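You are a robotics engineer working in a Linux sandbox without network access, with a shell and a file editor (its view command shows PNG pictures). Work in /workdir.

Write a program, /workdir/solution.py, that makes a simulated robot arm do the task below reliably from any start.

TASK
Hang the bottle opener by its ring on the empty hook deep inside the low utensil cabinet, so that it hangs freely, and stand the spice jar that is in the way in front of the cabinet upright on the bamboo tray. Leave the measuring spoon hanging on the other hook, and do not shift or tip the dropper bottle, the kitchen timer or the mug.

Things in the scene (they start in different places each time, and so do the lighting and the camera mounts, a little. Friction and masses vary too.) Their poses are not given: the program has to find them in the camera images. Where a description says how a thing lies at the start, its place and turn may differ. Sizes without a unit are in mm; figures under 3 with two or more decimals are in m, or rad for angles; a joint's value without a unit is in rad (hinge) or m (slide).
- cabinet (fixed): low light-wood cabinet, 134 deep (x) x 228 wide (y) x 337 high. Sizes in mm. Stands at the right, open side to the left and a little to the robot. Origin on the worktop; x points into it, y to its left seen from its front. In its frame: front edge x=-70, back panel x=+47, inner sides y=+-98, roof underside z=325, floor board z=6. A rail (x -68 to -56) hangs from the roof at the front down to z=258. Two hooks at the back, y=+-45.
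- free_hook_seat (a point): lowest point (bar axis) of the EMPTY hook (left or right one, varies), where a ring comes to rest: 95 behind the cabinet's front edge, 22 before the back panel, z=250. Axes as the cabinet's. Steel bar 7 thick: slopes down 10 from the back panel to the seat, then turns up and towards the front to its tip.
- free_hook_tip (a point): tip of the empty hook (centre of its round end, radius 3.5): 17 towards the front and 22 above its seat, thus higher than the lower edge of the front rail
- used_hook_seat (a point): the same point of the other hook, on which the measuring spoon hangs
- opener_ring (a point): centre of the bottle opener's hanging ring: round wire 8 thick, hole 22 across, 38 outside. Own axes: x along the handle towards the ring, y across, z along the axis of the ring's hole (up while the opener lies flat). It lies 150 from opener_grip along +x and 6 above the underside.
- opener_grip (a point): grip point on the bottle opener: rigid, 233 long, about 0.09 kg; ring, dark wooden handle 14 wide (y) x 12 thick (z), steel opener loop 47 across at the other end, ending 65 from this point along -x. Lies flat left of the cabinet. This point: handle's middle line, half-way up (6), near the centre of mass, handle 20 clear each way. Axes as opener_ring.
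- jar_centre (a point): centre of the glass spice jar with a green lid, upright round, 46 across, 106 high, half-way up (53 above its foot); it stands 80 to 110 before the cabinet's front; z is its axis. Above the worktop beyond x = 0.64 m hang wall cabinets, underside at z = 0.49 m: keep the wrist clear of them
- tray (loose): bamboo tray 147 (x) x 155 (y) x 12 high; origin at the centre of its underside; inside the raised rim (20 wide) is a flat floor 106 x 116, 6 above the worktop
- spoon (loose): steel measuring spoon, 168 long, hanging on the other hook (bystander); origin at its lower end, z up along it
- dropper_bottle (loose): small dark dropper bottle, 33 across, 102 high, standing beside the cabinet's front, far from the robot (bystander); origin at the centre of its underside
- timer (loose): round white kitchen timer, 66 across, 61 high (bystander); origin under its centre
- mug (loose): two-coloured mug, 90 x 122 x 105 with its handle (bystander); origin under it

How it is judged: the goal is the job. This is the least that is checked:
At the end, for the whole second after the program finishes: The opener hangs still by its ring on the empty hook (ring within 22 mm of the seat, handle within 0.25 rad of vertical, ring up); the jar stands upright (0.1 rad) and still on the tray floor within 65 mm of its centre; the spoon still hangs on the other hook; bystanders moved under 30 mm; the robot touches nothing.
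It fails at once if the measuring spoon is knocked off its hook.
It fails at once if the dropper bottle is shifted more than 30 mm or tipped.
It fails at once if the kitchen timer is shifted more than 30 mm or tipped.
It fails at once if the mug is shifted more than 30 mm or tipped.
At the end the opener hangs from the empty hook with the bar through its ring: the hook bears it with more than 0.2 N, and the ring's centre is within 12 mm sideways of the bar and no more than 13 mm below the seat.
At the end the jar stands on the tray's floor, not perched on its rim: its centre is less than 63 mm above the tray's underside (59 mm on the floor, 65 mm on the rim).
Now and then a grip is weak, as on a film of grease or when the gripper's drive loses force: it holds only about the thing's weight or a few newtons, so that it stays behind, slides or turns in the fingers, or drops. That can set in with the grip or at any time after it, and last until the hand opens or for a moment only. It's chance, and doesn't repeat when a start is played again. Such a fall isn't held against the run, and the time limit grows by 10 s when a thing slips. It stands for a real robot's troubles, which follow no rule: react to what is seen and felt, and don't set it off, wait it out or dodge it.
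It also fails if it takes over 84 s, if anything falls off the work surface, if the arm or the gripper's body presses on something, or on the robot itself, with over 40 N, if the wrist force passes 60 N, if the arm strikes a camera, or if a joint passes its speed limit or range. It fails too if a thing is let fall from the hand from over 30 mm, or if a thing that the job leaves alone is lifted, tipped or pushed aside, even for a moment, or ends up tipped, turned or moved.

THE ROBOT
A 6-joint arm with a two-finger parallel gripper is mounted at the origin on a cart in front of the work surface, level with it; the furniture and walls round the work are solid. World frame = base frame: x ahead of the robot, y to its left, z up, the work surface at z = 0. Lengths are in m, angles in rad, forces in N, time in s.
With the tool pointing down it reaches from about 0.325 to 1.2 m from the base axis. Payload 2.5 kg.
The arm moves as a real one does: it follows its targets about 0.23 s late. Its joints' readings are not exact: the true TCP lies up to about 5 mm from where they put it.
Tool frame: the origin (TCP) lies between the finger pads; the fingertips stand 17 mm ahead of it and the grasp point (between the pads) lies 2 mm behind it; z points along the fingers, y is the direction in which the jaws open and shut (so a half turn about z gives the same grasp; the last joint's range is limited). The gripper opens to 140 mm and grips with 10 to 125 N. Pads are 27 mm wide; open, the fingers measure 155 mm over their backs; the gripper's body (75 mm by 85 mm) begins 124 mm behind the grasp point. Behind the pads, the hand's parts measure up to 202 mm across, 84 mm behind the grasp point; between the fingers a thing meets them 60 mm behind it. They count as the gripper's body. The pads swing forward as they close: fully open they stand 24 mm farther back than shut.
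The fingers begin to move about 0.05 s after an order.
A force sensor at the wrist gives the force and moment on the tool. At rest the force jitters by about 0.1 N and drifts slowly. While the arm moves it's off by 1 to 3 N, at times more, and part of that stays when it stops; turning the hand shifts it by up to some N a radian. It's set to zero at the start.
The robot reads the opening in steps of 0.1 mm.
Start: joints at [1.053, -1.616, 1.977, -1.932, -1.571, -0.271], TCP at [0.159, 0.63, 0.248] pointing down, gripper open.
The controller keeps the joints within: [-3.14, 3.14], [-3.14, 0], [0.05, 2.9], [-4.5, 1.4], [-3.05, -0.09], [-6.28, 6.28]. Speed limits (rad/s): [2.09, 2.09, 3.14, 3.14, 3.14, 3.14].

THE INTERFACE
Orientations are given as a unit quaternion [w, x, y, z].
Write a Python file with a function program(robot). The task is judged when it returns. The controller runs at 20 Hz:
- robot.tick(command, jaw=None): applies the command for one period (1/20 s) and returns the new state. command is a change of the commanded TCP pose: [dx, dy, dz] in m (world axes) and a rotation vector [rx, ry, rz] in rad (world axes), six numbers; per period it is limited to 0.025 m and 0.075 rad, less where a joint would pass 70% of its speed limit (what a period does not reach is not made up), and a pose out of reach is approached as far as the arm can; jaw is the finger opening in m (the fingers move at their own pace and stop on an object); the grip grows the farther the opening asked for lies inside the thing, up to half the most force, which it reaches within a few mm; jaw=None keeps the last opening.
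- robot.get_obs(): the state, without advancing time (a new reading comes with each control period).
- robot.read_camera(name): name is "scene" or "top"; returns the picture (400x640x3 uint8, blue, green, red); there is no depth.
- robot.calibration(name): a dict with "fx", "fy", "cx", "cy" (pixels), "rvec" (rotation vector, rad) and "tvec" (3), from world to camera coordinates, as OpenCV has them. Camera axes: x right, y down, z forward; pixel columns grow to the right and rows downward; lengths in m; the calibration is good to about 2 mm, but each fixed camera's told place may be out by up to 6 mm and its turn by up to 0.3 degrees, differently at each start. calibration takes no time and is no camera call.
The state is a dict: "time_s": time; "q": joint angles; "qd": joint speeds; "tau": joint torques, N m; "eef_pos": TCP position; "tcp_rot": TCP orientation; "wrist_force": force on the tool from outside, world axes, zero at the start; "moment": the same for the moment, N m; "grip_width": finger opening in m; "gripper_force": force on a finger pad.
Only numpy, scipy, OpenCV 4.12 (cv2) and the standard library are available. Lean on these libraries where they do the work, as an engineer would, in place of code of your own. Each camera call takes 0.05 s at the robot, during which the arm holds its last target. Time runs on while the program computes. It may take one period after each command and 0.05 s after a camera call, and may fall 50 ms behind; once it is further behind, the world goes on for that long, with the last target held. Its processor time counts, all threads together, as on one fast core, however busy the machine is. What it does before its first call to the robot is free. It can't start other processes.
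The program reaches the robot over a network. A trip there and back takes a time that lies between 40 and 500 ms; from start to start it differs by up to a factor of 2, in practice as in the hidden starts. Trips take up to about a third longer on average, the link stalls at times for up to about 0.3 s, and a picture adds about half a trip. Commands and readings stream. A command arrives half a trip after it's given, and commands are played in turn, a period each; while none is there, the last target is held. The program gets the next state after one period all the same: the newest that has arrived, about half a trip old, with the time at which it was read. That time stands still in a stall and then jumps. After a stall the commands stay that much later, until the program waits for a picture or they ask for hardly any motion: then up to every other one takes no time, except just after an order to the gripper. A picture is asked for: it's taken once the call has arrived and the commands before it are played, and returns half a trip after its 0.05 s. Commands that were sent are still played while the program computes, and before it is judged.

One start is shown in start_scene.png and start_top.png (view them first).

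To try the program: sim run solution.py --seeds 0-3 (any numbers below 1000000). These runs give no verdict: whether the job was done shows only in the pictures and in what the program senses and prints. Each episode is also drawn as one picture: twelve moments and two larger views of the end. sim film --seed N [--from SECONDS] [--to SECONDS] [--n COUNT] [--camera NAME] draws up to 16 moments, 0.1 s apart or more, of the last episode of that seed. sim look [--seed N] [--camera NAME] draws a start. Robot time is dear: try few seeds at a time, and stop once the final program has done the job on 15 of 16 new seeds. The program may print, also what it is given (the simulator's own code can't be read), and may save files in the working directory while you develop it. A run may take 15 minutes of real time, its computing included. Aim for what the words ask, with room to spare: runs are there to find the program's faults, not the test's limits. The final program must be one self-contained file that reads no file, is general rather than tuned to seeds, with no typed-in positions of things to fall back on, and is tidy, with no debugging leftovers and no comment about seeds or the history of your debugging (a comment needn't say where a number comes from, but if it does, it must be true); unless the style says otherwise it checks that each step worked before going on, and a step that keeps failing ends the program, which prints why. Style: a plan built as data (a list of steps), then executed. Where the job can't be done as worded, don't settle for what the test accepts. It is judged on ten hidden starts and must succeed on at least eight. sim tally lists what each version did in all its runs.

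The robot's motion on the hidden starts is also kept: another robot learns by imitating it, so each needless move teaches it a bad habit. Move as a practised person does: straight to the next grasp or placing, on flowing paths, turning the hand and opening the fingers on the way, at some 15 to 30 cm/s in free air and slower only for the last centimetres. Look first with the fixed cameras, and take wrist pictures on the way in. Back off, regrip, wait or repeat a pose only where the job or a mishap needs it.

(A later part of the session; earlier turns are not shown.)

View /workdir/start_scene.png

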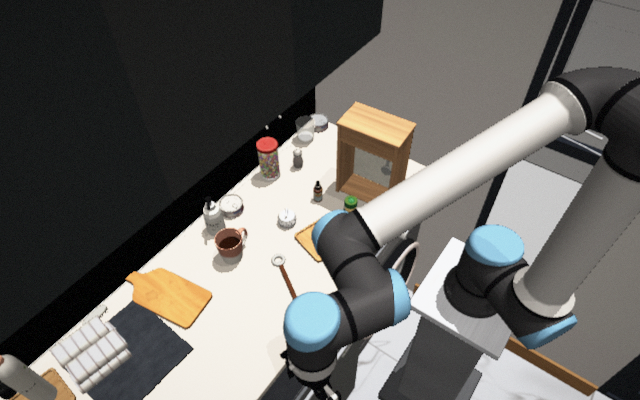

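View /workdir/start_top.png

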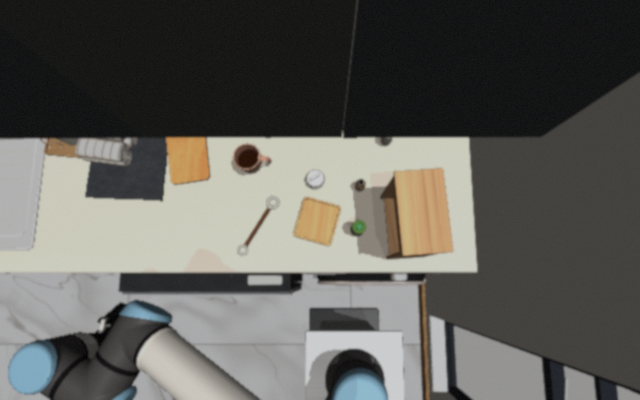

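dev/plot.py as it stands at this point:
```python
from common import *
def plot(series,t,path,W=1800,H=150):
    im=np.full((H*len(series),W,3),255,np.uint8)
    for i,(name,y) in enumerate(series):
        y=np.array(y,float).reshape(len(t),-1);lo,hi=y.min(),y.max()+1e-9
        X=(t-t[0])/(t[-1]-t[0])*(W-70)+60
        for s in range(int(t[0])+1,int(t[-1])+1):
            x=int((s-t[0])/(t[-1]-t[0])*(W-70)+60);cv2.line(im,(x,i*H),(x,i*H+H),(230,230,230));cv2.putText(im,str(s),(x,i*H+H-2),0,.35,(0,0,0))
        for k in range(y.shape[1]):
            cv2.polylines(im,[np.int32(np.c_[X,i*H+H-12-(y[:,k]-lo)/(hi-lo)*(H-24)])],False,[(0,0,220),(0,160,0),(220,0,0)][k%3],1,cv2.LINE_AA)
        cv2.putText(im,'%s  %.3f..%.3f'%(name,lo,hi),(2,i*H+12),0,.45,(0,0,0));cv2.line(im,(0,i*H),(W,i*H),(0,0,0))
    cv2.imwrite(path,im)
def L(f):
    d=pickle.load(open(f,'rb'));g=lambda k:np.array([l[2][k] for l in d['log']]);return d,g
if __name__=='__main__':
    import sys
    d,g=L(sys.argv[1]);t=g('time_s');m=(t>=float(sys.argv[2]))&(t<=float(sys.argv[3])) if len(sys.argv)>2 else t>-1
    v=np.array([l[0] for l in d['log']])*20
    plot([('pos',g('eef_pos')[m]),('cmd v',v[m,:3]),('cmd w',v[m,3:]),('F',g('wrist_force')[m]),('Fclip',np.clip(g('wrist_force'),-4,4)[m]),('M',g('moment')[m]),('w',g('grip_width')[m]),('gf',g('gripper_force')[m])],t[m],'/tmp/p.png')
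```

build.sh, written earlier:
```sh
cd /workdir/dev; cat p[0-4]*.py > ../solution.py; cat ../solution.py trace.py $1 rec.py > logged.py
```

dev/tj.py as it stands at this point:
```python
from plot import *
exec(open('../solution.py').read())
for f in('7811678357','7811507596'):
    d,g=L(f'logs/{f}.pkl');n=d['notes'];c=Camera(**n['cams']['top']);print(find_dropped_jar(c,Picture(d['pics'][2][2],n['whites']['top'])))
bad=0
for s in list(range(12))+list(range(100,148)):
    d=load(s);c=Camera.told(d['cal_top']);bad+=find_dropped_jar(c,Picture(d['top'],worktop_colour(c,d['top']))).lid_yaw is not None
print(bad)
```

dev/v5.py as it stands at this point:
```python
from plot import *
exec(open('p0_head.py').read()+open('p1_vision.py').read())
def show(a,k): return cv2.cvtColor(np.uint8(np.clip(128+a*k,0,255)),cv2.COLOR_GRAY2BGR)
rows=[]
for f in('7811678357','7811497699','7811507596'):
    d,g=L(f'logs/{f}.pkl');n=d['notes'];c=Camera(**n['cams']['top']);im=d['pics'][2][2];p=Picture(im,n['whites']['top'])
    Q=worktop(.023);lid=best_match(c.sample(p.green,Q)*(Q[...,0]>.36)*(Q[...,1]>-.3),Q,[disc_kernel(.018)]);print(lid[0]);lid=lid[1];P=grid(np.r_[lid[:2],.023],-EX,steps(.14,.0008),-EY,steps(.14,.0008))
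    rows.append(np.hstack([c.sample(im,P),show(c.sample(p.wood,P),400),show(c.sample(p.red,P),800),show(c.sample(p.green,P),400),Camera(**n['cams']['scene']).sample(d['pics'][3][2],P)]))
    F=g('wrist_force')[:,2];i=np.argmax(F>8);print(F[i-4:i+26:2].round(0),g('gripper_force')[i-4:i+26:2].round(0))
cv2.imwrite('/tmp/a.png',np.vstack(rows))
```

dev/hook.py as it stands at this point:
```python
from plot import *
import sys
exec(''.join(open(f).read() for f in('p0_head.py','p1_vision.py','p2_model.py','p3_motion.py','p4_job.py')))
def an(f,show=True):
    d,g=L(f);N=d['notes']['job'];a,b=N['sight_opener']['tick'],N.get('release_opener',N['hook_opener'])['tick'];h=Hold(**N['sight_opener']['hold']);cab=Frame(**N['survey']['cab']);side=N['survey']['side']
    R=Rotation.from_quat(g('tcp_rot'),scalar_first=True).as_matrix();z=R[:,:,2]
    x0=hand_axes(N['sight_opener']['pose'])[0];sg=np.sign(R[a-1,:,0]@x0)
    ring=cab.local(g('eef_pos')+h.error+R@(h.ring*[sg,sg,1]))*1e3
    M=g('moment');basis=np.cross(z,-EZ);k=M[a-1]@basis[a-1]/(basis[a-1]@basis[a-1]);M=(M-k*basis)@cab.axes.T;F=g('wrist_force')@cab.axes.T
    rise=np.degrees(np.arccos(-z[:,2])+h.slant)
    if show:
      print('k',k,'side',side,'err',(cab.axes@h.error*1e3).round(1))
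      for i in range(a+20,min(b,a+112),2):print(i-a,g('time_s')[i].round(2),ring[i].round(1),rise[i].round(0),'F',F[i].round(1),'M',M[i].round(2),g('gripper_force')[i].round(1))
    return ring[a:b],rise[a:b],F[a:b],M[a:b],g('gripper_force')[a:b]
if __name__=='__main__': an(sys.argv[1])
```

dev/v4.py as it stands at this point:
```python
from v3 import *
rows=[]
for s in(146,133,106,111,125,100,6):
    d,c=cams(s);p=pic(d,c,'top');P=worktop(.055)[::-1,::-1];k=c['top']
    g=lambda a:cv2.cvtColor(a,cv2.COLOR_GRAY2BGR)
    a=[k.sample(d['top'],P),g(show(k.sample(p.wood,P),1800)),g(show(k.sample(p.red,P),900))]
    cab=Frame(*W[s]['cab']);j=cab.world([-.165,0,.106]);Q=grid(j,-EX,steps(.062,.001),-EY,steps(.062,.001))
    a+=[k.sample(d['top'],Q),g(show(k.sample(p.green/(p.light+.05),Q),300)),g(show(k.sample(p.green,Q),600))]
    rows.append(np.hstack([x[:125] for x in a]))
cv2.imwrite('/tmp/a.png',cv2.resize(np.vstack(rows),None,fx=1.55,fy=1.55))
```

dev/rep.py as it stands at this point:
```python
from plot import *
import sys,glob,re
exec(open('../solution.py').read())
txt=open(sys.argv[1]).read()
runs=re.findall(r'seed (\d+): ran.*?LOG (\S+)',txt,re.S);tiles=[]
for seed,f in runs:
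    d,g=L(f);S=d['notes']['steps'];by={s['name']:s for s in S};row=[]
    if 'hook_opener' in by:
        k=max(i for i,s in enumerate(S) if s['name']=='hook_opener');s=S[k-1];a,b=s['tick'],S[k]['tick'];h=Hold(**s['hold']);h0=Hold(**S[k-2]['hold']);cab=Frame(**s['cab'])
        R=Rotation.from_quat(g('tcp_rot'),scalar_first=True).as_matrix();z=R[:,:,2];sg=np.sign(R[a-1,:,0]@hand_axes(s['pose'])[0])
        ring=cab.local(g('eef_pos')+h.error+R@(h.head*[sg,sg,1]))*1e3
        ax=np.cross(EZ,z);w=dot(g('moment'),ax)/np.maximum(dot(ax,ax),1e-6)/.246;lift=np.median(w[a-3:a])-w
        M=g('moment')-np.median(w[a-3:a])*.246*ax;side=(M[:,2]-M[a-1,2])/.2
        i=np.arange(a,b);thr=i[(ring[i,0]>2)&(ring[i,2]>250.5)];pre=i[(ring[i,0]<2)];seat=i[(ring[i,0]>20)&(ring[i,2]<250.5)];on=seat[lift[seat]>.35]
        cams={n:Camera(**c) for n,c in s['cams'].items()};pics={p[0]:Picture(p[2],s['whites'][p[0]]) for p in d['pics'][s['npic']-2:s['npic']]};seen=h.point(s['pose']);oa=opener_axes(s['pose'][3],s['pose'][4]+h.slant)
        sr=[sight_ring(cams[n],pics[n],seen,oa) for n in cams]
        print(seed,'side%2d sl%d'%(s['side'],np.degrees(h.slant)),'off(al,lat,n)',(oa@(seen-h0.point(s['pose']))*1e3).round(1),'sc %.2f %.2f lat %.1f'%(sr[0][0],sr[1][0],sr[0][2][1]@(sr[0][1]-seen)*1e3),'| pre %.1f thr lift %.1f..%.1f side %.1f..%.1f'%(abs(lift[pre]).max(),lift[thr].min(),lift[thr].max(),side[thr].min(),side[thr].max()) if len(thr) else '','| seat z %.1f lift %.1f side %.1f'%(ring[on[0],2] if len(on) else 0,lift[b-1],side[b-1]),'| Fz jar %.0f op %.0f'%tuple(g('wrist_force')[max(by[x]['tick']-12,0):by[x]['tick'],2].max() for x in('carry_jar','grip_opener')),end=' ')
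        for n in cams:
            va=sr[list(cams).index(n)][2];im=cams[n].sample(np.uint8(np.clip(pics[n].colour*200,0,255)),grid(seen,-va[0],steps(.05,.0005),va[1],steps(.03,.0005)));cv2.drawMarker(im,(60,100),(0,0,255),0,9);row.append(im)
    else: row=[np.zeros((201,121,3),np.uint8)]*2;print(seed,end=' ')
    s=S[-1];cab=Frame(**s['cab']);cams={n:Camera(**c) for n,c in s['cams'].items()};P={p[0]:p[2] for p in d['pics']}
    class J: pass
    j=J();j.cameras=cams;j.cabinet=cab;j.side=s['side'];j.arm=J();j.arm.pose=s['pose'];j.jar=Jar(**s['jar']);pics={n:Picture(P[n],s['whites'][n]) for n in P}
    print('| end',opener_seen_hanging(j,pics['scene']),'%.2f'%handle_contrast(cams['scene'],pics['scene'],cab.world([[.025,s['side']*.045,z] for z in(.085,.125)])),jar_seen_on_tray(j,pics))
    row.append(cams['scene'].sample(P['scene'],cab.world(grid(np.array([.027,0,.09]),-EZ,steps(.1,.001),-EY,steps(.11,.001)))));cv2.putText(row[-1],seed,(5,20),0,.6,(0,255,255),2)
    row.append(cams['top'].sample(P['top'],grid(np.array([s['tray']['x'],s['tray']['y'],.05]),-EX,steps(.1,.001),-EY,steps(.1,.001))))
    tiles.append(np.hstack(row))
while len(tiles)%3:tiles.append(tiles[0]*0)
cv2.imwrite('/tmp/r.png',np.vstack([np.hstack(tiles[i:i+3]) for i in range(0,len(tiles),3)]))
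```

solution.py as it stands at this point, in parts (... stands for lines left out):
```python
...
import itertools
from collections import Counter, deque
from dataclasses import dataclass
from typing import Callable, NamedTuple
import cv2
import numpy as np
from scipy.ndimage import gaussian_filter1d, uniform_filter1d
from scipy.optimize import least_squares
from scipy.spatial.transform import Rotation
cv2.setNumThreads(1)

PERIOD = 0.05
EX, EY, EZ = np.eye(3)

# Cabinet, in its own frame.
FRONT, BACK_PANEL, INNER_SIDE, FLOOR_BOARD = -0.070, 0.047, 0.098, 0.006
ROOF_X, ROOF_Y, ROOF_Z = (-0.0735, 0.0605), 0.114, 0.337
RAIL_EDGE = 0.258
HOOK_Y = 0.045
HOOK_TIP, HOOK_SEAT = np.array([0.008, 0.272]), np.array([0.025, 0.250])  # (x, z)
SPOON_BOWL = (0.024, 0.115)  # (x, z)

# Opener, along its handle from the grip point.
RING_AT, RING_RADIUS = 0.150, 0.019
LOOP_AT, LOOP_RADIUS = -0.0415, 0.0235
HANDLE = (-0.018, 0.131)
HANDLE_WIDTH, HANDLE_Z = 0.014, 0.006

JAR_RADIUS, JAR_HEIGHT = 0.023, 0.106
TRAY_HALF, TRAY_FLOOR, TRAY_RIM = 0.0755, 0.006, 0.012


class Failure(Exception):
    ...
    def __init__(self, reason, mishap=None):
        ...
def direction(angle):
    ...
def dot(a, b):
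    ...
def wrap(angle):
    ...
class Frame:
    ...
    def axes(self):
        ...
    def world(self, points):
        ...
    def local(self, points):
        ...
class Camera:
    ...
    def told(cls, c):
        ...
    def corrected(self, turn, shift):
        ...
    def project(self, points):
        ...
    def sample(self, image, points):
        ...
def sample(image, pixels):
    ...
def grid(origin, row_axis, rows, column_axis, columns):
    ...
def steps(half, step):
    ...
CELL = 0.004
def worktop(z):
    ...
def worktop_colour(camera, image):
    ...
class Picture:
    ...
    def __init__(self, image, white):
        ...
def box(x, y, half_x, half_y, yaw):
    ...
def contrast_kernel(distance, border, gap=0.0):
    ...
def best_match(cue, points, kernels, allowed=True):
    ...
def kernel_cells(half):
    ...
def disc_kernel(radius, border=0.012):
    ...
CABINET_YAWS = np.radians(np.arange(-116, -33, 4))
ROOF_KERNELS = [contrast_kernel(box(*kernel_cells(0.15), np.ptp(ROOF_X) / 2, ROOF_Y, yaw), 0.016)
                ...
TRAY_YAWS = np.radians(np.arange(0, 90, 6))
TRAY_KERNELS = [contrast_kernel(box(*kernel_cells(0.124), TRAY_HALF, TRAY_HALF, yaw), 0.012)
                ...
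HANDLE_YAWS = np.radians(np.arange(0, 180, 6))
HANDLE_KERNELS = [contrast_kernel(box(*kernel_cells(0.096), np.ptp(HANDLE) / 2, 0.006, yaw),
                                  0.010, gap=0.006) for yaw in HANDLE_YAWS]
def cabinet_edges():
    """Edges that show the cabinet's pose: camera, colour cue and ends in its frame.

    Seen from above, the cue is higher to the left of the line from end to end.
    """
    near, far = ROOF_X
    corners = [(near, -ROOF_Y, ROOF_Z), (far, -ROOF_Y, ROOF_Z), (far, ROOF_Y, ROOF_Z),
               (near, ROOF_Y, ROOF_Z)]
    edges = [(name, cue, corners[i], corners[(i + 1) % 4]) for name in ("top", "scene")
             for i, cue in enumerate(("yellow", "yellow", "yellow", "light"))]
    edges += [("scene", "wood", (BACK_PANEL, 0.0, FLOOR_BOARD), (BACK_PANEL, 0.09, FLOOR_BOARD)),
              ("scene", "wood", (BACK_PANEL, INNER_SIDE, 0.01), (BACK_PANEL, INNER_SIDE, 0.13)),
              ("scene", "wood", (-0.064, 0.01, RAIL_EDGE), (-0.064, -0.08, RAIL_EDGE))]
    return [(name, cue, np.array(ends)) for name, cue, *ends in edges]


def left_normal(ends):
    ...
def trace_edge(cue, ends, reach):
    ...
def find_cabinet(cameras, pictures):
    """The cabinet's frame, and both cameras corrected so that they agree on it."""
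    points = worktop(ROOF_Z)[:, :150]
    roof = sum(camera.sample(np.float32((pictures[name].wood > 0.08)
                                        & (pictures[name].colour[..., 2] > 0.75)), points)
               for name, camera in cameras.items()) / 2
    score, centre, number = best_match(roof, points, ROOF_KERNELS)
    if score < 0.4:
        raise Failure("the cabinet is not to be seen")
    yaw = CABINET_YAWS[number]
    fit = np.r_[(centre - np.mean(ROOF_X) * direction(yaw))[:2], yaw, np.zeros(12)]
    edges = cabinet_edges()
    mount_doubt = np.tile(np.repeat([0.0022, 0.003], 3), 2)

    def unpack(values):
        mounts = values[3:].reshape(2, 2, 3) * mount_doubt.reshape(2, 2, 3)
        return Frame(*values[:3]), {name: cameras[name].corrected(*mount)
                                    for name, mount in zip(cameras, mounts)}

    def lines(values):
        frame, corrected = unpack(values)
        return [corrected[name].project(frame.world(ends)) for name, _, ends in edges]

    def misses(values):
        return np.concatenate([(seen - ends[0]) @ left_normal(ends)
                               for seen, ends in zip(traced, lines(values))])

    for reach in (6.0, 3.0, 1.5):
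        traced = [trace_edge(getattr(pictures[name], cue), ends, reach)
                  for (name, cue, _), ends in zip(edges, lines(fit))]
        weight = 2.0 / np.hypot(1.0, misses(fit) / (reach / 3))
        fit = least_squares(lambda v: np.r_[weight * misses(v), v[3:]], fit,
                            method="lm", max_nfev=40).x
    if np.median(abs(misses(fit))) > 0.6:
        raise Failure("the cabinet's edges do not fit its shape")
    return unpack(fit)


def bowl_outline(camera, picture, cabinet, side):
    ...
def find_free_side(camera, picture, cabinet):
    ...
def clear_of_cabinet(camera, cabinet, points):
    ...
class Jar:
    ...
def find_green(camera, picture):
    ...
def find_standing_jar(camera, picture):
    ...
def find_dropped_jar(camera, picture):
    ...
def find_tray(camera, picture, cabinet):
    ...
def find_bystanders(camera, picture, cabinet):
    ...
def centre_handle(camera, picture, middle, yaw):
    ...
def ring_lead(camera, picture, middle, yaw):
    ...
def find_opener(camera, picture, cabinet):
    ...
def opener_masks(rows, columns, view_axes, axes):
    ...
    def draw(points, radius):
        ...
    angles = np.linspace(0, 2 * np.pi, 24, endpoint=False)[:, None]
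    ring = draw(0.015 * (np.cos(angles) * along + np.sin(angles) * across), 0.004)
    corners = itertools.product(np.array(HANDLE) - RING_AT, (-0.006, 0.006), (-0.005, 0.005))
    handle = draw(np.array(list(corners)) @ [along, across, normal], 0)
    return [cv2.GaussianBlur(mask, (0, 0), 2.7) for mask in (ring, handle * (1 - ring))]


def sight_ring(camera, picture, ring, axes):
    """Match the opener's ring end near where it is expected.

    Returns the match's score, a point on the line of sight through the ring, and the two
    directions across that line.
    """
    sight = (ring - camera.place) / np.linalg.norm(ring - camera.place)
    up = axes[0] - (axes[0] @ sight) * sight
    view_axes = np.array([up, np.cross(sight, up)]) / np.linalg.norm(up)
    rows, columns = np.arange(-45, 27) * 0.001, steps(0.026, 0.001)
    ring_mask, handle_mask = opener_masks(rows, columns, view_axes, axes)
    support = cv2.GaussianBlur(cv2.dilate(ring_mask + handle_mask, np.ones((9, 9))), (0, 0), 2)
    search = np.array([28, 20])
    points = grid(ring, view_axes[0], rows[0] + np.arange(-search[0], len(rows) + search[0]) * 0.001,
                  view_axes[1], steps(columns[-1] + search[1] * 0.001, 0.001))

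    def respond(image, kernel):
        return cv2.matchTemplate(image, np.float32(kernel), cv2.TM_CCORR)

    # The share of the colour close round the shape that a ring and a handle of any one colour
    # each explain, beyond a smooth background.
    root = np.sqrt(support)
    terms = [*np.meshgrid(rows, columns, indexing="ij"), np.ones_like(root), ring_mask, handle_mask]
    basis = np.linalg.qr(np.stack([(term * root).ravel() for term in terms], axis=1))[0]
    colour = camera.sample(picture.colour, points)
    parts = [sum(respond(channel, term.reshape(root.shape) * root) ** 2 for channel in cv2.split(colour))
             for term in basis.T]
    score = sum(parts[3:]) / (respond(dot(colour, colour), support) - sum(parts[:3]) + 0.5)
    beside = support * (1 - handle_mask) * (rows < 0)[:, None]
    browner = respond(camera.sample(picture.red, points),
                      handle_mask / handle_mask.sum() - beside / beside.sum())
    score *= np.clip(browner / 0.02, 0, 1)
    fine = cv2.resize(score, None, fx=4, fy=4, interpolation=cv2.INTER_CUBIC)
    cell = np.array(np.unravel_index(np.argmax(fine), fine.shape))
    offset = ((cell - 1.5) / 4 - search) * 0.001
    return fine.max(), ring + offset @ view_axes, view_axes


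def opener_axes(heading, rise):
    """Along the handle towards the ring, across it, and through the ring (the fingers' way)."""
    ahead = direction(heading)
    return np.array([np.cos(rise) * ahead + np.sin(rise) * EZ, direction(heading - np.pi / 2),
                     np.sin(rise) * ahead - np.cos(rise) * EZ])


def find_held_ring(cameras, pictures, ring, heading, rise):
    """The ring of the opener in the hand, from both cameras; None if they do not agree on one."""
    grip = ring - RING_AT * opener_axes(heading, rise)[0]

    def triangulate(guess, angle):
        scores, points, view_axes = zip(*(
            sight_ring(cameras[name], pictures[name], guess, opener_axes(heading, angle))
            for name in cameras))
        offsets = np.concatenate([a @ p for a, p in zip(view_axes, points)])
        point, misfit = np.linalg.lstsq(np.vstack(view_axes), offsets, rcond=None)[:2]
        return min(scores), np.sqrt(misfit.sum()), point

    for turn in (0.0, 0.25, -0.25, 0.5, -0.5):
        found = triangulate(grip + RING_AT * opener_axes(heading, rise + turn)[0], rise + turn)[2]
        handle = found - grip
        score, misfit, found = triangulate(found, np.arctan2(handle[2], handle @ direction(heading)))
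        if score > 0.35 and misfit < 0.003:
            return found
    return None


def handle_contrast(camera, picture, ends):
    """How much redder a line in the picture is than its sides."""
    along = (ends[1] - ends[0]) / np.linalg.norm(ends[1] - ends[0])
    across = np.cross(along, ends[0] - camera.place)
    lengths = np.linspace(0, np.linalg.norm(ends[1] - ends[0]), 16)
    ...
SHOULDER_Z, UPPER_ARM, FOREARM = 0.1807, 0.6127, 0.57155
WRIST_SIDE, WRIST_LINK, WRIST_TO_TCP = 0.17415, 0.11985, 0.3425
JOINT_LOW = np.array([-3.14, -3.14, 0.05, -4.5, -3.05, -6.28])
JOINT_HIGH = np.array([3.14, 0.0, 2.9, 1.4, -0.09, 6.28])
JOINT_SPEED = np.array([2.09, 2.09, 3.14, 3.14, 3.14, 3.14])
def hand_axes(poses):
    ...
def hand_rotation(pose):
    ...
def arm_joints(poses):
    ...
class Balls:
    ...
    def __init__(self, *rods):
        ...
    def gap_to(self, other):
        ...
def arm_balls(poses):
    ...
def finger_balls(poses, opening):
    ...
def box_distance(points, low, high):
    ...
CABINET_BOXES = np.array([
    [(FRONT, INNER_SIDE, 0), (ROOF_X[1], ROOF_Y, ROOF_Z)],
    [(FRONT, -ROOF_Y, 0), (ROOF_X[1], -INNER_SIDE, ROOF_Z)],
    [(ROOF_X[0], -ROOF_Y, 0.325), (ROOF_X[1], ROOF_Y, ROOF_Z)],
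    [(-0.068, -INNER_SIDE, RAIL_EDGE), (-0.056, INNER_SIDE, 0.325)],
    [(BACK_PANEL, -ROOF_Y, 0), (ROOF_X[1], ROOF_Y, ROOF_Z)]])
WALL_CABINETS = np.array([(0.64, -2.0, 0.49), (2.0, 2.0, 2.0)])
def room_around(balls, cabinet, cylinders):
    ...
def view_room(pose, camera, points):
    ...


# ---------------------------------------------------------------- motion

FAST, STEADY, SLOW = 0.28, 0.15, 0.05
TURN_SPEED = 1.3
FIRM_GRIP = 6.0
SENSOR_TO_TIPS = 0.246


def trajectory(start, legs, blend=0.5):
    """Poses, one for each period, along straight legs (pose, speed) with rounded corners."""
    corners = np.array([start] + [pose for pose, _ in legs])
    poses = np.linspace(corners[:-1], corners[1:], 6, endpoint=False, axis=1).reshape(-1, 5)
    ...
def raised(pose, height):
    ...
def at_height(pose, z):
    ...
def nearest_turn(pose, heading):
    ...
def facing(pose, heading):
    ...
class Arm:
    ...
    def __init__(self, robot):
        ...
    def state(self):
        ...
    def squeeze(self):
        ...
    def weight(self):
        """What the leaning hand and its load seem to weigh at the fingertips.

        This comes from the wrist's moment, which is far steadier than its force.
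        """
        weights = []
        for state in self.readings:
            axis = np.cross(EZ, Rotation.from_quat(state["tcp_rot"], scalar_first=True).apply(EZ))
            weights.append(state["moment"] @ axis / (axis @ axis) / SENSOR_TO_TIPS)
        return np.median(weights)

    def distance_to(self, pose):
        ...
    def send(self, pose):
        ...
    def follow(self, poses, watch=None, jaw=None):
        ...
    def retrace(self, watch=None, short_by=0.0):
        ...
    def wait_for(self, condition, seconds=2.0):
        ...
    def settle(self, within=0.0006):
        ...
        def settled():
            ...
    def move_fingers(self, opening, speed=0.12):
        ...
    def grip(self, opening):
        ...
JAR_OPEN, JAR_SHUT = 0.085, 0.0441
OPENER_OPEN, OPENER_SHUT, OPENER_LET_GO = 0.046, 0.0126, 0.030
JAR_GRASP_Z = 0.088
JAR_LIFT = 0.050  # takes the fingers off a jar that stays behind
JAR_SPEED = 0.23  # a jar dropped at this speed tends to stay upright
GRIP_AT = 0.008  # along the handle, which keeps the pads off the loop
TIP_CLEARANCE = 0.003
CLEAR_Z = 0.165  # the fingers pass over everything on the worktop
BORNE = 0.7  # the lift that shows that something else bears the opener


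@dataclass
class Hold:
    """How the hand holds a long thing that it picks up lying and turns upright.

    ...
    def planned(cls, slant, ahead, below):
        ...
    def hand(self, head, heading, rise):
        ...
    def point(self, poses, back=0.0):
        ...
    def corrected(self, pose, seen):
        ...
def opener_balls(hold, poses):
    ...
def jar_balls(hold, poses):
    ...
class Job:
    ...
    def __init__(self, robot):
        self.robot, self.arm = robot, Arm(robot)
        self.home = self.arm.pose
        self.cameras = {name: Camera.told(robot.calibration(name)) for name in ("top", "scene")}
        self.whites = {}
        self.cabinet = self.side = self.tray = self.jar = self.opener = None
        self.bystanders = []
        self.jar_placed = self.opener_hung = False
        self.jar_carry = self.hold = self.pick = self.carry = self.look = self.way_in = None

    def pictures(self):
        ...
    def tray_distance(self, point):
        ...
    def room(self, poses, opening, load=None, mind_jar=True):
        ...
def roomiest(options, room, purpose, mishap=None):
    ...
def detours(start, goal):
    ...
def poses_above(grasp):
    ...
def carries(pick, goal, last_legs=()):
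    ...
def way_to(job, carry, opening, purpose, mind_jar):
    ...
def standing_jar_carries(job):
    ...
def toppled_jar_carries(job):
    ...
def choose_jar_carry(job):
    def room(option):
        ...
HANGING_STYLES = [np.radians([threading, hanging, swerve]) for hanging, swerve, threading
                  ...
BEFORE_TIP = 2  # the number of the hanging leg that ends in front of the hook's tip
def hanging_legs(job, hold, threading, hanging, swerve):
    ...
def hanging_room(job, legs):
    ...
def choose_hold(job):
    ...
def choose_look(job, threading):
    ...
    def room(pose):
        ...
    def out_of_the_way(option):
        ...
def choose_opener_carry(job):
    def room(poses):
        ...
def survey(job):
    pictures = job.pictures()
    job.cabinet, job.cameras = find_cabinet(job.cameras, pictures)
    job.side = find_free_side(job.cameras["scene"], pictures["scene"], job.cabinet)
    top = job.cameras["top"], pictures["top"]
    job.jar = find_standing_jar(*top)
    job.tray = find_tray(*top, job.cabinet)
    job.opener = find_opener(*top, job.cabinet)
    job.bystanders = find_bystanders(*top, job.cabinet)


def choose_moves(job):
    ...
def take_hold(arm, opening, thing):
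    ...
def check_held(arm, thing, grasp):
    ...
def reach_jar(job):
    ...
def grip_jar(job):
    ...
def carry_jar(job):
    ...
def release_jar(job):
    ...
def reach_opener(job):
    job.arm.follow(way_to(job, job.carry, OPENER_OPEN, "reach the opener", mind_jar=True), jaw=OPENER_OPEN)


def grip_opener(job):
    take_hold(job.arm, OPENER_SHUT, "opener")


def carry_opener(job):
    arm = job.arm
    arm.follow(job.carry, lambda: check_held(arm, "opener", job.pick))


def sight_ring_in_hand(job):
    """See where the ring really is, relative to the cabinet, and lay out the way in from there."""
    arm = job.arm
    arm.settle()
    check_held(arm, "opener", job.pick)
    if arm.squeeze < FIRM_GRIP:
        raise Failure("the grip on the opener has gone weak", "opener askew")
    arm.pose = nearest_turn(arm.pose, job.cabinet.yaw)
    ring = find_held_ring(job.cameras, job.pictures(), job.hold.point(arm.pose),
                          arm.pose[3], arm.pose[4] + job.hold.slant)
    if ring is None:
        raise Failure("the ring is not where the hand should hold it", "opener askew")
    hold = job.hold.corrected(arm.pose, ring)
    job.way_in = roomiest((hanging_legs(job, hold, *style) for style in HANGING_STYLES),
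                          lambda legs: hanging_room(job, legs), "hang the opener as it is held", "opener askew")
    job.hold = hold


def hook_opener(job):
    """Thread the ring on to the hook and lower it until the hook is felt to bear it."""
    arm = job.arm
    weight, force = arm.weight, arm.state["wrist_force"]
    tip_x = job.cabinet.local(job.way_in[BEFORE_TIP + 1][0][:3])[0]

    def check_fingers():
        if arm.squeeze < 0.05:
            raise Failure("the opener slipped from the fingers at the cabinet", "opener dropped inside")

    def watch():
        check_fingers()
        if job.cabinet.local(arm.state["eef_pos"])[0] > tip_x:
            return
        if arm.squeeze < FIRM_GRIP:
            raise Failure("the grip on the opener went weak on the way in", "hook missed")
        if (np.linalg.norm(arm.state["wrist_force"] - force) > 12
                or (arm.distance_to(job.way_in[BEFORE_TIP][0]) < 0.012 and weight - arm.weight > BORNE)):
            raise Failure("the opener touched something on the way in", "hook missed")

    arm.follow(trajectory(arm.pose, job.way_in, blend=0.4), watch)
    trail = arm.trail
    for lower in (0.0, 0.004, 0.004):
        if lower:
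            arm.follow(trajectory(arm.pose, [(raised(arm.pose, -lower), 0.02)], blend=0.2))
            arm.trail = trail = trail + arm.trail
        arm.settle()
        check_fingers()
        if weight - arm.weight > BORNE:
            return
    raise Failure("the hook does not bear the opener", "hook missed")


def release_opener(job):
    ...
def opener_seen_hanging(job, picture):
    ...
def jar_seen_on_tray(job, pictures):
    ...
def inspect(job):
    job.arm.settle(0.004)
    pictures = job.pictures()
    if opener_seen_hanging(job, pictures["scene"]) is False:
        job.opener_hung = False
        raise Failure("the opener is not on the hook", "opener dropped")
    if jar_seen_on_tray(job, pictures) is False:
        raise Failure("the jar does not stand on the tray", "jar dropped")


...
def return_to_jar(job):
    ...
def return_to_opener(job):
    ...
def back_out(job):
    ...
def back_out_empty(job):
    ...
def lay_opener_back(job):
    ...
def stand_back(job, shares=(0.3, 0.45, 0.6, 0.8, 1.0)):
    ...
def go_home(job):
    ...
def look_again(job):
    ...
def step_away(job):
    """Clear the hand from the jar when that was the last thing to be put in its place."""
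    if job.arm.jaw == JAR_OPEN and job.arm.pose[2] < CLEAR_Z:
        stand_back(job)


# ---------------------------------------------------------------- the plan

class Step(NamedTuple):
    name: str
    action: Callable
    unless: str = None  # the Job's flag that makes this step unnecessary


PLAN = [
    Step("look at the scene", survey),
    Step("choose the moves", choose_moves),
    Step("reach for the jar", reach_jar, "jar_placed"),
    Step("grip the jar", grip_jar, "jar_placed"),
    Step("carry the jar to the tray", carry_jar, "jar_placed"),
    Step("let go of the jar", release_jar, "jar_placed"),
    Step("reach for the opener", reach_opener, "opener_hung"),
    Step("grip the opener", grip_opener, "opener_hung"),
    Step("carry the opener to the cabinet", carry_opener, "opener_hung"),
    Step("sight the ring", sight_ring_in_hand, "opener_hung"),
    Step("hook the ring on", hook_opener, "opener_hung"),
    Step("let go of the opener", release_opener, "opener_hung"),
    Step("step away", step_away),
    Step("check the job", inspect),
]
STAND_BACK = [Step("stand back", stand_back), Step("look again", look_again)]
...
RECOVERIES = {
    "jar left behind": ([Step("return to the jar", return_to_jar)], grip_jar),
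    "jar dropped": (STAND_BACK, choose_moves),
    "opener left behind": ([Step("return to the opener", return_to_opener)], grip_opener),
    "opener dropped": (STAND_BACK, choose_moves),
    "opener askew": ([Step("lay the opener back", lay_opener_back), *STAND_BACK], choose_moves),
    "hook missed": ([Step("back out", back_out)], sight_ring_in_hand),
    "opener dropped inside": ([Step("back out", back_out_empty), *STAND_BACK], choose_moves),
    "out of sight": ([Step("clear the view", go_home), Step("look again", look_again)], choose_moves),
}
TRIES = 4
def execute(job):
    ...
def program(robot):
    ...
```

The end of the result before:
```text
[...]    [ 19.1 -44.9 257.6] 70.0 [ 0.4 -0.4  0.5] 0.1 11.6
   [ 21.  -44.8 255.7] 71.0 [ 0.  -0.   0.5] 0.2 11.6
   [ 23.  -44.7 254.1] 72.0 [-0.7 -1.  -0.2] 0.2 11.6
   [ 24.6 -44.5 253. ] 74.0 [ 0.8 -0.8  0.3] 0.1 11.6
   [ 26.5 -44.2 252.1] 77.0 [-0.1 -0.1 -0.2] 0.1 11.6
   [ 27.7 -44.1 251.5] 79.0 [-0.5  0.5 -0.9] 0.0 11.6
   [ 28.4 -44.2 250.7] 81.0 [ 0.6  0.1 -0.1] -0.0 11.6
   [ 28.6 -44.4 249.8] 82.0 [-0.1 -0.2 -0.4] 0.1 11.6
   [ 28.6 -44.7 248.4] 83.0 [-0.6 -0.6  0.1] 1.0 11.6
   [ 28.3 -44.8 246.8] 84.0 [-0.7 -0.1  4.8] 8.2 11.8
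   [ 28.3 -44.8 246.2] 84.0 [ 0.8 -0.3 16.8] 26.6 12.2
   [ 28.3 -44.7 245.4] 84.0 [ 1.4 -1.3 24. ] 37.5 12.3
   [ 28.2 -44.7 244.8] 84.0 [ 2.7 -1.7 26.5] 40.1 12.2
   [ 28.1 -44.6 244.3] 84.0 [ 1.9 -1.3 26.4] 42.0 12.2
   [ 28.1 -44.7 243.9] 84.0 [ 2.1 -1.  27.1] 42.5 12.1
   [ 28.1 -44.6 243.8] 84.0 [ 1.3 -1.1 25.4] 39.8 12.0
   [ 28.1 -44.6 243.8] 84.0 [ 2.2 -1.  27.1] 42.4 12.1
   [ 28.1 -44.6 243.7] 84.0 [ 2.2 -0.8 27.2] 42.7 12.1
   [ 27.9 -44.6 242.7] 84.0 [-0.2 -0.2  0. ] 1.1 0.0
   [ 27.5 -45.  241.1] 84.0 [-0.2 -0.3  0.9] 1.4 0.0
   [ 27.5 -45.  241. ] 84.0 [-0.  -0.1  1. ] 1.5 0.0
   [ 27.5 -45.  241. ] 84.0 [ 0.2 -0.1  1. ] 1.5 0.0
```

```bash
cd /workdir/dev; cat > cons.py <<'E'
from plot import *
exec(open('../solution.py').read())
out=[]
for s in range(12):
    d=load(s);cams={n:Camera.told(d['cal_'+n]) for n in('top','scene')};pics={n:Picture(d[n],worktop_colour(cams[n],d[n])) for n in cams}
    cab,cams=find_cabinet(cams,pics);op=find_opener(cams['top'],pics['top'],cab);r=[]
    for at,rad in((RING_AT,.019),(LOOP_AT,.0235)):
        c=op.world([at,0,.006]);x,y=np.meshgrid(steps(.03,.0005),steps(.03,.0005),indexing='ij');D=np.hypot(x,y);T=cv2.GaussianBlur(np.float32((D>.011)&(D<rad)),(0,0),5);v=[]
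        for n in cams:
            w=cams[n].sample(pics[n].wood,grid(c,EX,steps(.04,.0005),EY,steps(.04,.0005)));w=np.maximum(np.percentile(w,70)-w,0)
            _,m,_,l=cv2.minMaxLoc(cv2.matchTemplate(w,T,cv2.TM_CCOEFF_NORMED));v.append((m,(np.array(l[::-1])-20)*.5))
        r.append('%.2f %.2f top %s sc-top %s'%(v[0][0],v[1][0],(op.axes[:2,:2]@v[0][1]).round(1),v[1][1]-v[0][1]) if v[1][0]>.6 else '-')
    # edge residuals of the joint fit
    res=[]
    for name,cue,ends in cabinet_edges():
        e=cams[name].project(cab.world(ends));res.append(np.median((trace_edge(getattr(pics[name],cue),e,1.5)-e[0])@left_normal(e)))
    out.append(res);print(s,r)
print(np.round(out,2));print(np.mean(out,0).round(2))
E
python3 cons.py
```

```text
0 ['0.97 0.67 top [-0.9  0.6] sc-top [ 2.5 -1.5]', '0.97 0.88 top [-2.1 -0.2] sc-top [ 1.5 -4.5]']
1 ['0.96 0.69 top [-0.5 -0.1] sc-top [ 2.5 -9. ]', '0.96 0.71 top [-1.9 -0.5] sc-top [ 2.5 -8. ]']
2 ['-', '-']
3 ['0.94 0.73 top [-0.4  0.3] sc-top [ 1. -3.]', '-']
4 ['-', '0.93 0.77 top [-1.6 -0.1] sc-top [-3.  -2.5]']
5 ['-', '-']
6 ['-', '0.91 0.82 top [-2.2 -0.1] sc-top [ 1. -4.]']
7 ['-', '-']
8 ['-', '-']
9 ['-', '0.97 0.91 top [-1.  -0.3] sc-top [ 0.5 -2.5]']
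10 ['-', '-']
11 ['0.95 0.64 top [0. 0.] sc-top [4.5 0. ]', '0.96 0.89 top [-1.3 -0.8] sc-top [ 4.  -0.5]']
[[-0.14  0.26 -0.09  0.3  -0.11 -0.2  -0.01  0.01  0.05  0.15 -0.13]
 [ 0.38  0.21  0.18  0.17 -0.   -0.1   0.1  -0.07  0.03  0.13 -0.03]
 [ 0.08  0.06  0.04  0.1  -0.21 -0.26  0.04 -0.4  -0.29  0.29 -0.1 ]
 [-0.03 -0.11  0.07 -0.07 -0.23 -0.4  -0.12 -0.3  -0.09  0.17 -0.11]
 [ 0.07  0.03  0.13  0.03 -0.12 -0.09 -0.04 -0.16 -0.01  0.1   0.06]
 [ 0.04  0.23  0.04  0.29 -0.18 -0.2  -0.09 -0.09 -0.17  0.15 -0.19]
 [ 0.12  0.07  0.05  0.01 -0.03 -0.25  0.01 -0.12  0.06  0.17 -0.03]
 [ 0.08  0.21  0.04  0.25 -0.14 -0.18  0.    0.11  0.    0.1  -0.34]
 [-0.03 -0.09  0.   -0.06 -0.12 -0.27 -0.05 -0.28 -0.12  0.17 -0.09]
 [ 0.33 -0.06  0.18 -0.06 -0.24 -0.15  0.05 -0.08  0.01  0.32 -0.05]
 [ 0.13  0.21  0.09  0.26 -0.35 -0.28 -0.1  -0.03  0.01  0.16 -0.15]
 [ 0.05  0.12  0.12  0.15  0.27 -0.31 -0.07 -0.26  0.01 -0.43  0.07]]
[ 0.09  0.1   0.07  0.11 -0.12 -0.22 -0.02 -0.14 -0.04  0.12 -0.09]
```

```bash
cd /workdir/dev; python3 - <<'E'
s=open('p0_head.py').read()
s=s.replace("ROOF_X, ROOF_Y, ROOF_Z = (-0.0735, 0.0605), 0.114, 0.337","ROOF_X, ROOF_Y, ROOF_Z = (FRONT, 0.064), 0.114, 0.337\nROOF_EDGE_Z = 0.3335  # the height at which the roof's outline shows")
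s=s.replace("HANDLE = (-0.018, 0.131)","HANDLE = (-0.018, 0.129)  # the part that shows brown")
open('p0_head.py','w').write(s)
s=open('p1_vision.py').read()
a=s.index("    near, far = ROOF_X");b=s.index("    edges = [(name, cue, corners")
s=s[:a]+'''    corners = [(x, side * ROOF_Y, ROOF_EDGE_Z) for x, side in zip(ROOF_X + ROOF_X[::-1], (-1, -1, 1, 1))]
'''+s[b:]
s=s.replace("points = worktop(ROOF_Z)[:, :150]","points = worktop(ROOF_EDGE_Z)[:, :150]")
open('p1_vision.py','w').write(s)
s=open('p3_motion.py').read();s=s.replace("SENSOR_TO_TIPS = 0.246","MOMENT_ARM = 0.365  # from the point the moment is told about to the fingertips").replace("SENSOR_TO_TIPS","MOMENT_ARM");open('p3_motion.py','w').write(s)
s=open('p4_job.py').read();s=s.replace("BORNE = 0.7","BORNE = 0.6");open('p4_job.py','w').write(s)
E
sh build.sh; sed -i 's/\.246/.365/g' rep.py tr.py; python3 cons.py | grep -v '^ *\[' ; cat > replay.py <<'E'
from plot import *
import sys
exec(open('../solution.py').read())
for f in sys.argv[1:]:
    d,g=L(f)
    if 'steps' in d['notes']:
        S=d['notes']['steps'];k=max(i for i,s in enumerate(S) if s['name']=='sight_ring_in_hand');s=S[k];h0=Hold(**S[k-1]['hold']);n=s['npic']
    else:
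        s=d['notes']['job']['sight_opener'];s['hold']['head']=s['hold'].pop('ring');h=d['notes']['job']['carry_opener']['hold'];h['head']=h.pop('ring');h0=Hold(**h);n=4
    cams={k:Camera.told(d['cal_'+k]) for k in('top','scene')};pics={p[0]:Picture(p[2],s['whites'][p[0]]) for p in d['pics'][:2]}
    cab,cams=find_cabinet(cams,pics);pics={p[0]:Picture(p[2],s['whites'][p[0]]) for p in d['pics'][n-2:n]};p=s['pose']
    r=find_held_ring(cams,pics,h0.point(p),p[3],p[4]+h0.slant);old=Frame(**s['cab']).local(Hold(**s['hold']).point(p))
    print(f,'new-old',((cab.local(r)-old)*1e3).round(1),'offset',(opener_axes(p[3],p[4]+h0.slant)@(r-h0.point(p))*1e3).round(1))
E
python3 replay.py logs/8035433963.pkl logs/8035521907.pkl logs/8035737479.pkl logs/8035427146.pkl logs/7176286727.pkl
```

```text
0 ['0.97 0.67 top [-1.4  0.7] sc-top [2. 1.]', '0.97 0.88 top [-2.5 -0.1] sc-top [ 0.5 -3. ]']
1 ['0.96 0.69 top [-2.1 -0. ] sc-top [ 2. -7.]', '0.96 0.71 top [-3.  -0.3] sc-top [ 1.5 -6. ]']
2 ['-', '-']
3 ['0.94 0.73 top [-1.1  0.3] sc-top [ 0. -1.]', '-']
4 ['-', '0.93 0.77 top [-3.2 -0.1] sc-top [-4.  -0.5]']
5 ['-', '-']
6 ['-', '0.91 0.82 top [-2.9  0.1] sc-top [ 0. -2.]']
7 ['-', '-']
8 ['-', '-']
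9 ['-', '0.97 0.91 top [-1.9 -0.6] sc-top [-0.5 -1. ]']
10 ['-', '-']
11 ['0.95 0.63 top [-1.5 -0.3] sc-top [3. 2.]', '0.96 0.89 top [-2.4 -0.8] sc-top [3.  1.5]']
logs/8035433963.pkl new-old [ 3.2 -0.5 -3.1] offset [ 3.8 -0.3 -5.6]
logs/8035521907.pkl new-old [ 2.9 -0.2 -3. ] offset [-11.1  -3.8  -4.8]
logs/8035737479.pkl new-old [ 3.2 -0.4 -3.7] offset [ 4.6 -2.1 -2.2]
logs/8035427146.pkl new-old [ 3.1  0.1 -2.9] offset [ 1.5  0.5 -4.4]
logs/7176286727.pkl new-old [ 2.9 -0.3 -2.9] offset [-25.4  -4.6   4.6]
```

```bash
cd /workdir/dev; sed -i 's/HANDLE = (-0.018, 0.129)/HANDLE = (-0.016, 0.129)/' p0_head.py; sh build.sh; cat >> replay.py <<'E'
    oa=opener_axes(p[3],p[4]+h0.slant);row=[]
    for k in cams:
        sc,pt,va=sight_ring(cams[k],pics[k],r,oa);print(k,sc,va@(pt-r));P=grid(r,-va[0],steps(.1,.0004),va[1],steps(.06,.0004));im=cams[k].sample(np.uint8(np.clip(pics[k].colour*200,0,255)),P);cv2.drawMarker(im,(150,250),(0,0,255),0,15)
        q=va@(h0.point(p)-r)/.0004;cv2.drawMarker(im,(int(150+q[1]),int(250-q[0])),(0,255,0),0,15);row.append(im)
    cab2=[cams['scene'].sample(d['pics'][i][2],cab.world(grid(np.array([.027,0,.15]),-EZ,steps(.25,.001),-EY,steps(.15,.001)))) for i in(1,-1)]
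    for im in cab2: cv2.drawMarker(im,(195,250+98),(0,0,255),0,9)
    cv2.imwrite('/tmp/a.png',np.hstack(row+cab2))
E
python3 replay.py logs/7176286727.pkl
```

View /tmp/a.png

```text
logs/7176286727.pkl new-old [ 2.9 -0.3 -2.9] offset [-25.4  -4.6   4.6]
top 0.62747437 [-0.0004 -0.0004]
scene 0.7666765 [ 0.0001 -0.0004]
```

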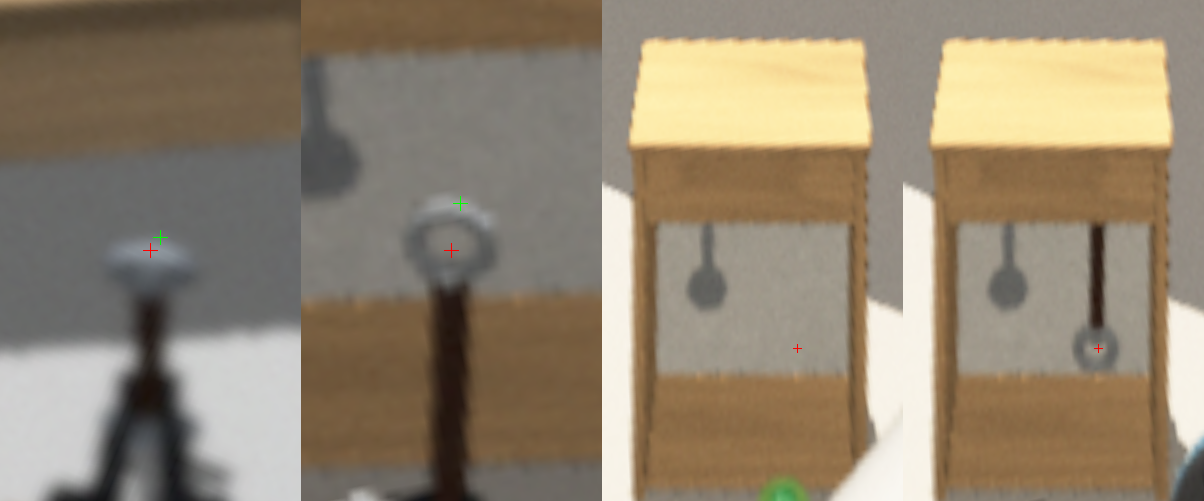

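```bash
cd /workdir/dev; python3 - <<'E'
s=open('p1_vision.py').read()
a=s.index("def sight_ring(");b=s.index("def opener_axes")
s=s[:a]+'''def respond(image, kernel):
    return cv2.matchTemplate(image, np.float32(kernel), cv2.TM_CCORR)


def unexplained(view, before, terms, support, uncovered):
    """For each shift of a window over a view, what is left of it after a weighted least-squares
    fit by some terms and by the earlier view of the background, where that is uncovered."""
    root = np.sqrt(support)
    basis = np.linalg.qr(np.stack([(term * root).ravel() for term in terms], axis=1))[0]
    kernels = basis.T.reshape(-1, *root.shape) * root
    now = np.array([respond(view, kernel) for kernel in kernels])
    then = np.array([respond(before, kernel * uncovered) for kernel in kernels])
    shared = respond(view * before, support * uncovered) - (now * then).sum(axis=0)
    spread = respond(before * before, support * uncovered ** 2) - (then * then).sum(axis=0)
    left = respond(view * view, support) - (now * now).sum(axis=0)
    return (left - np.maximum(shared, 0) ** 2 / (spread + 0.05)) / support.sum()


def sight_ring(camera, picture, background, ring, axes):
    """Match the opener's ring end near where it is expected.

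    Returns the match's score, a point on the line of sight through the ring, and the two
    directions across that line. Each colour cue counts by how well the shape explains it.
    """
    sight = (ring - camera.place) / np.linalg.norm(ring - camera.place)
    up = axes[0] - (axes[0] @ sight) * sight
    view_axes = np.array([up, np.cross(sight, up)]) / np.linalg.norm(up)
    rows, columns, search = np.arange(-40, 27) * 0.001, steps(0.026, 0.001), np.array([28, 18])
    points = grid(ring, view_axes[0], rows[0] + np.arange(-search[0], len(rows) + search[0]) * 0.001,
                  view_axes[1], steps(columns[-1] + search[1] * 0.001, 0.001))
    ring_mask, handle_mask = opener_masks(rows, columns, view_axes, axes)
    support = cv2.GaussianBlur(cv2.dilate(ring_mask + handle_mask, np.ones((9, 9))), (0, 0), 2)
    row, column = np.meshgrid(rows, columns, indexing="ij")
    plain = [np.ones_like(row), row, column]
    shape = [ring_mask, ring_mask * row, handle_mask]
    score = 0.0
    for cue, noise in ((lambda p: p.light, 0.02), (lambda p: p.wood, 0.02),
                       (lambda p: np.minimum(p.wood, 0.04), 0.005)):
        view, before = (camera.sample(cue(p), points) for p in (picture, background))
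        without = unexplained(view, before, plain, support, 1.0)
        with_shape = unexplained(view, before, plain + shape, support, 1 - ring_mask - handle_mask)
        score += np.log((without + noise ** 2) / (with_shape + noise ** 2))
    beside = support * (1 - handle_mask) * (row < 0)
    browner = respond(camera.sample(picture.red, points), handle_mask / handle_mask.sum() - beside / beside.sum())
    fine = cv2.resize(score * np.clip(browner / 0.02, 0, 1), None, fx=4, fy=4, interpolation=cv2.INTER_CUBIC)
    cell = np.array(np.unravel_index(np.argmax(fine), fine.shape))
    return fine.max(), ring + ((cell - 1.5) / 4 - search) * 0.001 @ view_axes, view_axes


'''+s[b:]
s=s.replace("def find_held_ring(cameras, pictures, ring,","def find_held_ring(cameras, pictures, backgrounds, ring,").replace("sight_ring(cameras[name], pictures[name], guess,","sight_ring(cameras[name], pictures[name], backgrounds[name], guess,").replace("score > 0.35 and","score > 1.5 and")
open('p1_vision.py','w').write(s)
s=open('p4_job.py').read()
s=s.replace("job.pictures(), job.hold.point(arm.pose),","job.pictures(), job.backgrounds, job.hold.point(arm.pose),").replace("    pictures = job.pictures()\n    job.cabinet,","    job.backgrounds = pictures = job.pictures()\n    job.cabinet,").replace("self.whites = {}","self.whites, self.backgrounds = {}, {}")
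open('p4_job.py','w').write(s)
s=open('rep.py').read()
s=s.replace("sr=[sight_ring(cams[n],pics[n],seen,oa)","bg={p[0]:Picture(p[2],s['whites'][p[0]]) for p in d['pics'][:2]};sr=[sight_ring(cams[n],pics[n],bg[n],seen,oa)");open('rep.py','w').write(s)
E
sh build.sh; cat > replay.py <<'E'
from plot import *
import sys,time
exec(open('../solution.py').read())
tiles=[]
for f in sys.argv[1:]:
    d,g=L(f);seat=0
    if 'steps' in d['notes']:
        S=d['notes']['steps'];ks=[i for i,s in enumerate(S) if s['name']=='sight_ring_in_hand']
        if not ks: continue
        k=ks[-1];s=S[k];h0=Hold(**S[k-1]['hold']);n=s['npic']
        if k+1<len(S) and S[k+1]['name']=='hook_opener':
            a,b=s['tick'],S[k+1]['tick'];h=Hold(**s['hold']);R=Rotation.from_quat(g('tcp_rot'),scalar_first=True).as_matrix();z=R[:,:,2];sg=np.sign(R[a-1,:,0]@hand_axes(s['pose'])[0])
            ring=Frame(**s['cab']).local(g('eef_pos')+h.error+R@(h.head*[sg,sg,1]))*1e3;ax=np.cross(EZ,z);w=dot(g('moment'),ax)/np.maximum(dot(ax,ax),1e-6)/.365;lift=np.median(w[a-3:a])-w
            on=np.nonzero(lift[a:b]>3)[0];seat=ring[a+on[0],2] if len(on) else 0
    else:
        s=d['notes']['job']['sight_opener'];s['hold']['head']=s['hold'].pop('ring');h=d['notes']['job']['carry_opener']['hold'];h['head']=h.pop('ring');h0=Hold(**h);n=4
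    cams={k:Camera.told(d['cal_'+k]) for k in('top','scene')};bg={p[0]:Picture(p[2],s['whites'][p[0]]) for p in d['pics'][:2]}
    cab,cams=find_cabinet(cams,bg);pics={p[0]:Picture(p[2],s['whites'][p[0]]) for p in d['pics'][n-2:n]};p=s['pose']
    t=time.process_time();r=find_held_ring(cams,pics,bg,h0.point(p),p[3],p[4]+h0.slant);t=time.process_time()-t;old=Frame(**s['cab']).local(Hold(**s['hold']).point(p))
    if r is None: print('NONE',end=' ');r=h0.point(p)
    oa=opener_axes(p[3],p[4]+h0.slant);row=[];sc=[]
    for k in cams:
        q,pt,va=sight_ring(cams[k],pics[k],bg[k],r,oa);sc+=[q,va[1]@(pt-r)*1e3];P=grid(r,-va[0],steps(.05,.0005),va[1],steps(.035,.0005));im=cams[k].sample(np.uint8(np.clip(pics[k].colour*200,0,255)),P);cv2.drawMarker(im,(70,100),(0,0,255),0,11);row.append(im)
    dz=(cab.local(r)-old)*1e3;tiles.append(np.hstack(row))
    print(f[-14:-4],'new-old',dz.round(1),'seat now %.1f'%(seat+dz[2]),'offset',(oa@(r-h0.point(p))*1e3).round(1),np.round(sc,1),'t%.2f'%t)
while len(tiles)%7:tiles.append(tiles[0]*0)
cv2.imwrite('/tmp/a.png',np.vstack([np.hstack(tiles[i:i+7]) for i in range(0,len(tiles),7)]))
E
OMP_NUM_THREADS=1 python3 replay.py logs/8035433963.pkl logs/8035521907.pkl logs/8035737479.pkl logs/8035427146.pkl logs/7176286727.pkl
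```

View /tmp/a.png

```text
8035433963 new-old [ 4.5 -0.1 -5.1] seat now 246.5 offset [ 2.3 -0.5 -3.6] [ 4.4 -0.4  3.9  0.6] t0.27
8035521907 new-old [ 0.8 -0.8 -2.2] seat now 244.6 offset [-10.8  -3.2  -7. ] [ 4.1 -0.4  3.3  1.4] t0.30
8035737479 new-old [ 0.5 -1.6 -1.7] seat now 246.7 offset [ 6.  -1.7 -5.4] [2.3 0.4 3.9 0.9] t0.29
8035427146 new-old [ 4.2  0.3 -5. ] seat now 246.1 offset [ 0.   0.7 -2.5] [ 4.8  0.6  4.9 -0.6] t0.29
7176286727 new-old [-6.6 -0.  10.3] seat now 10.3 offset [-14.4  -3.4  -7.3] [ 4.1 -0.4  3.   0.4] t0.32
```

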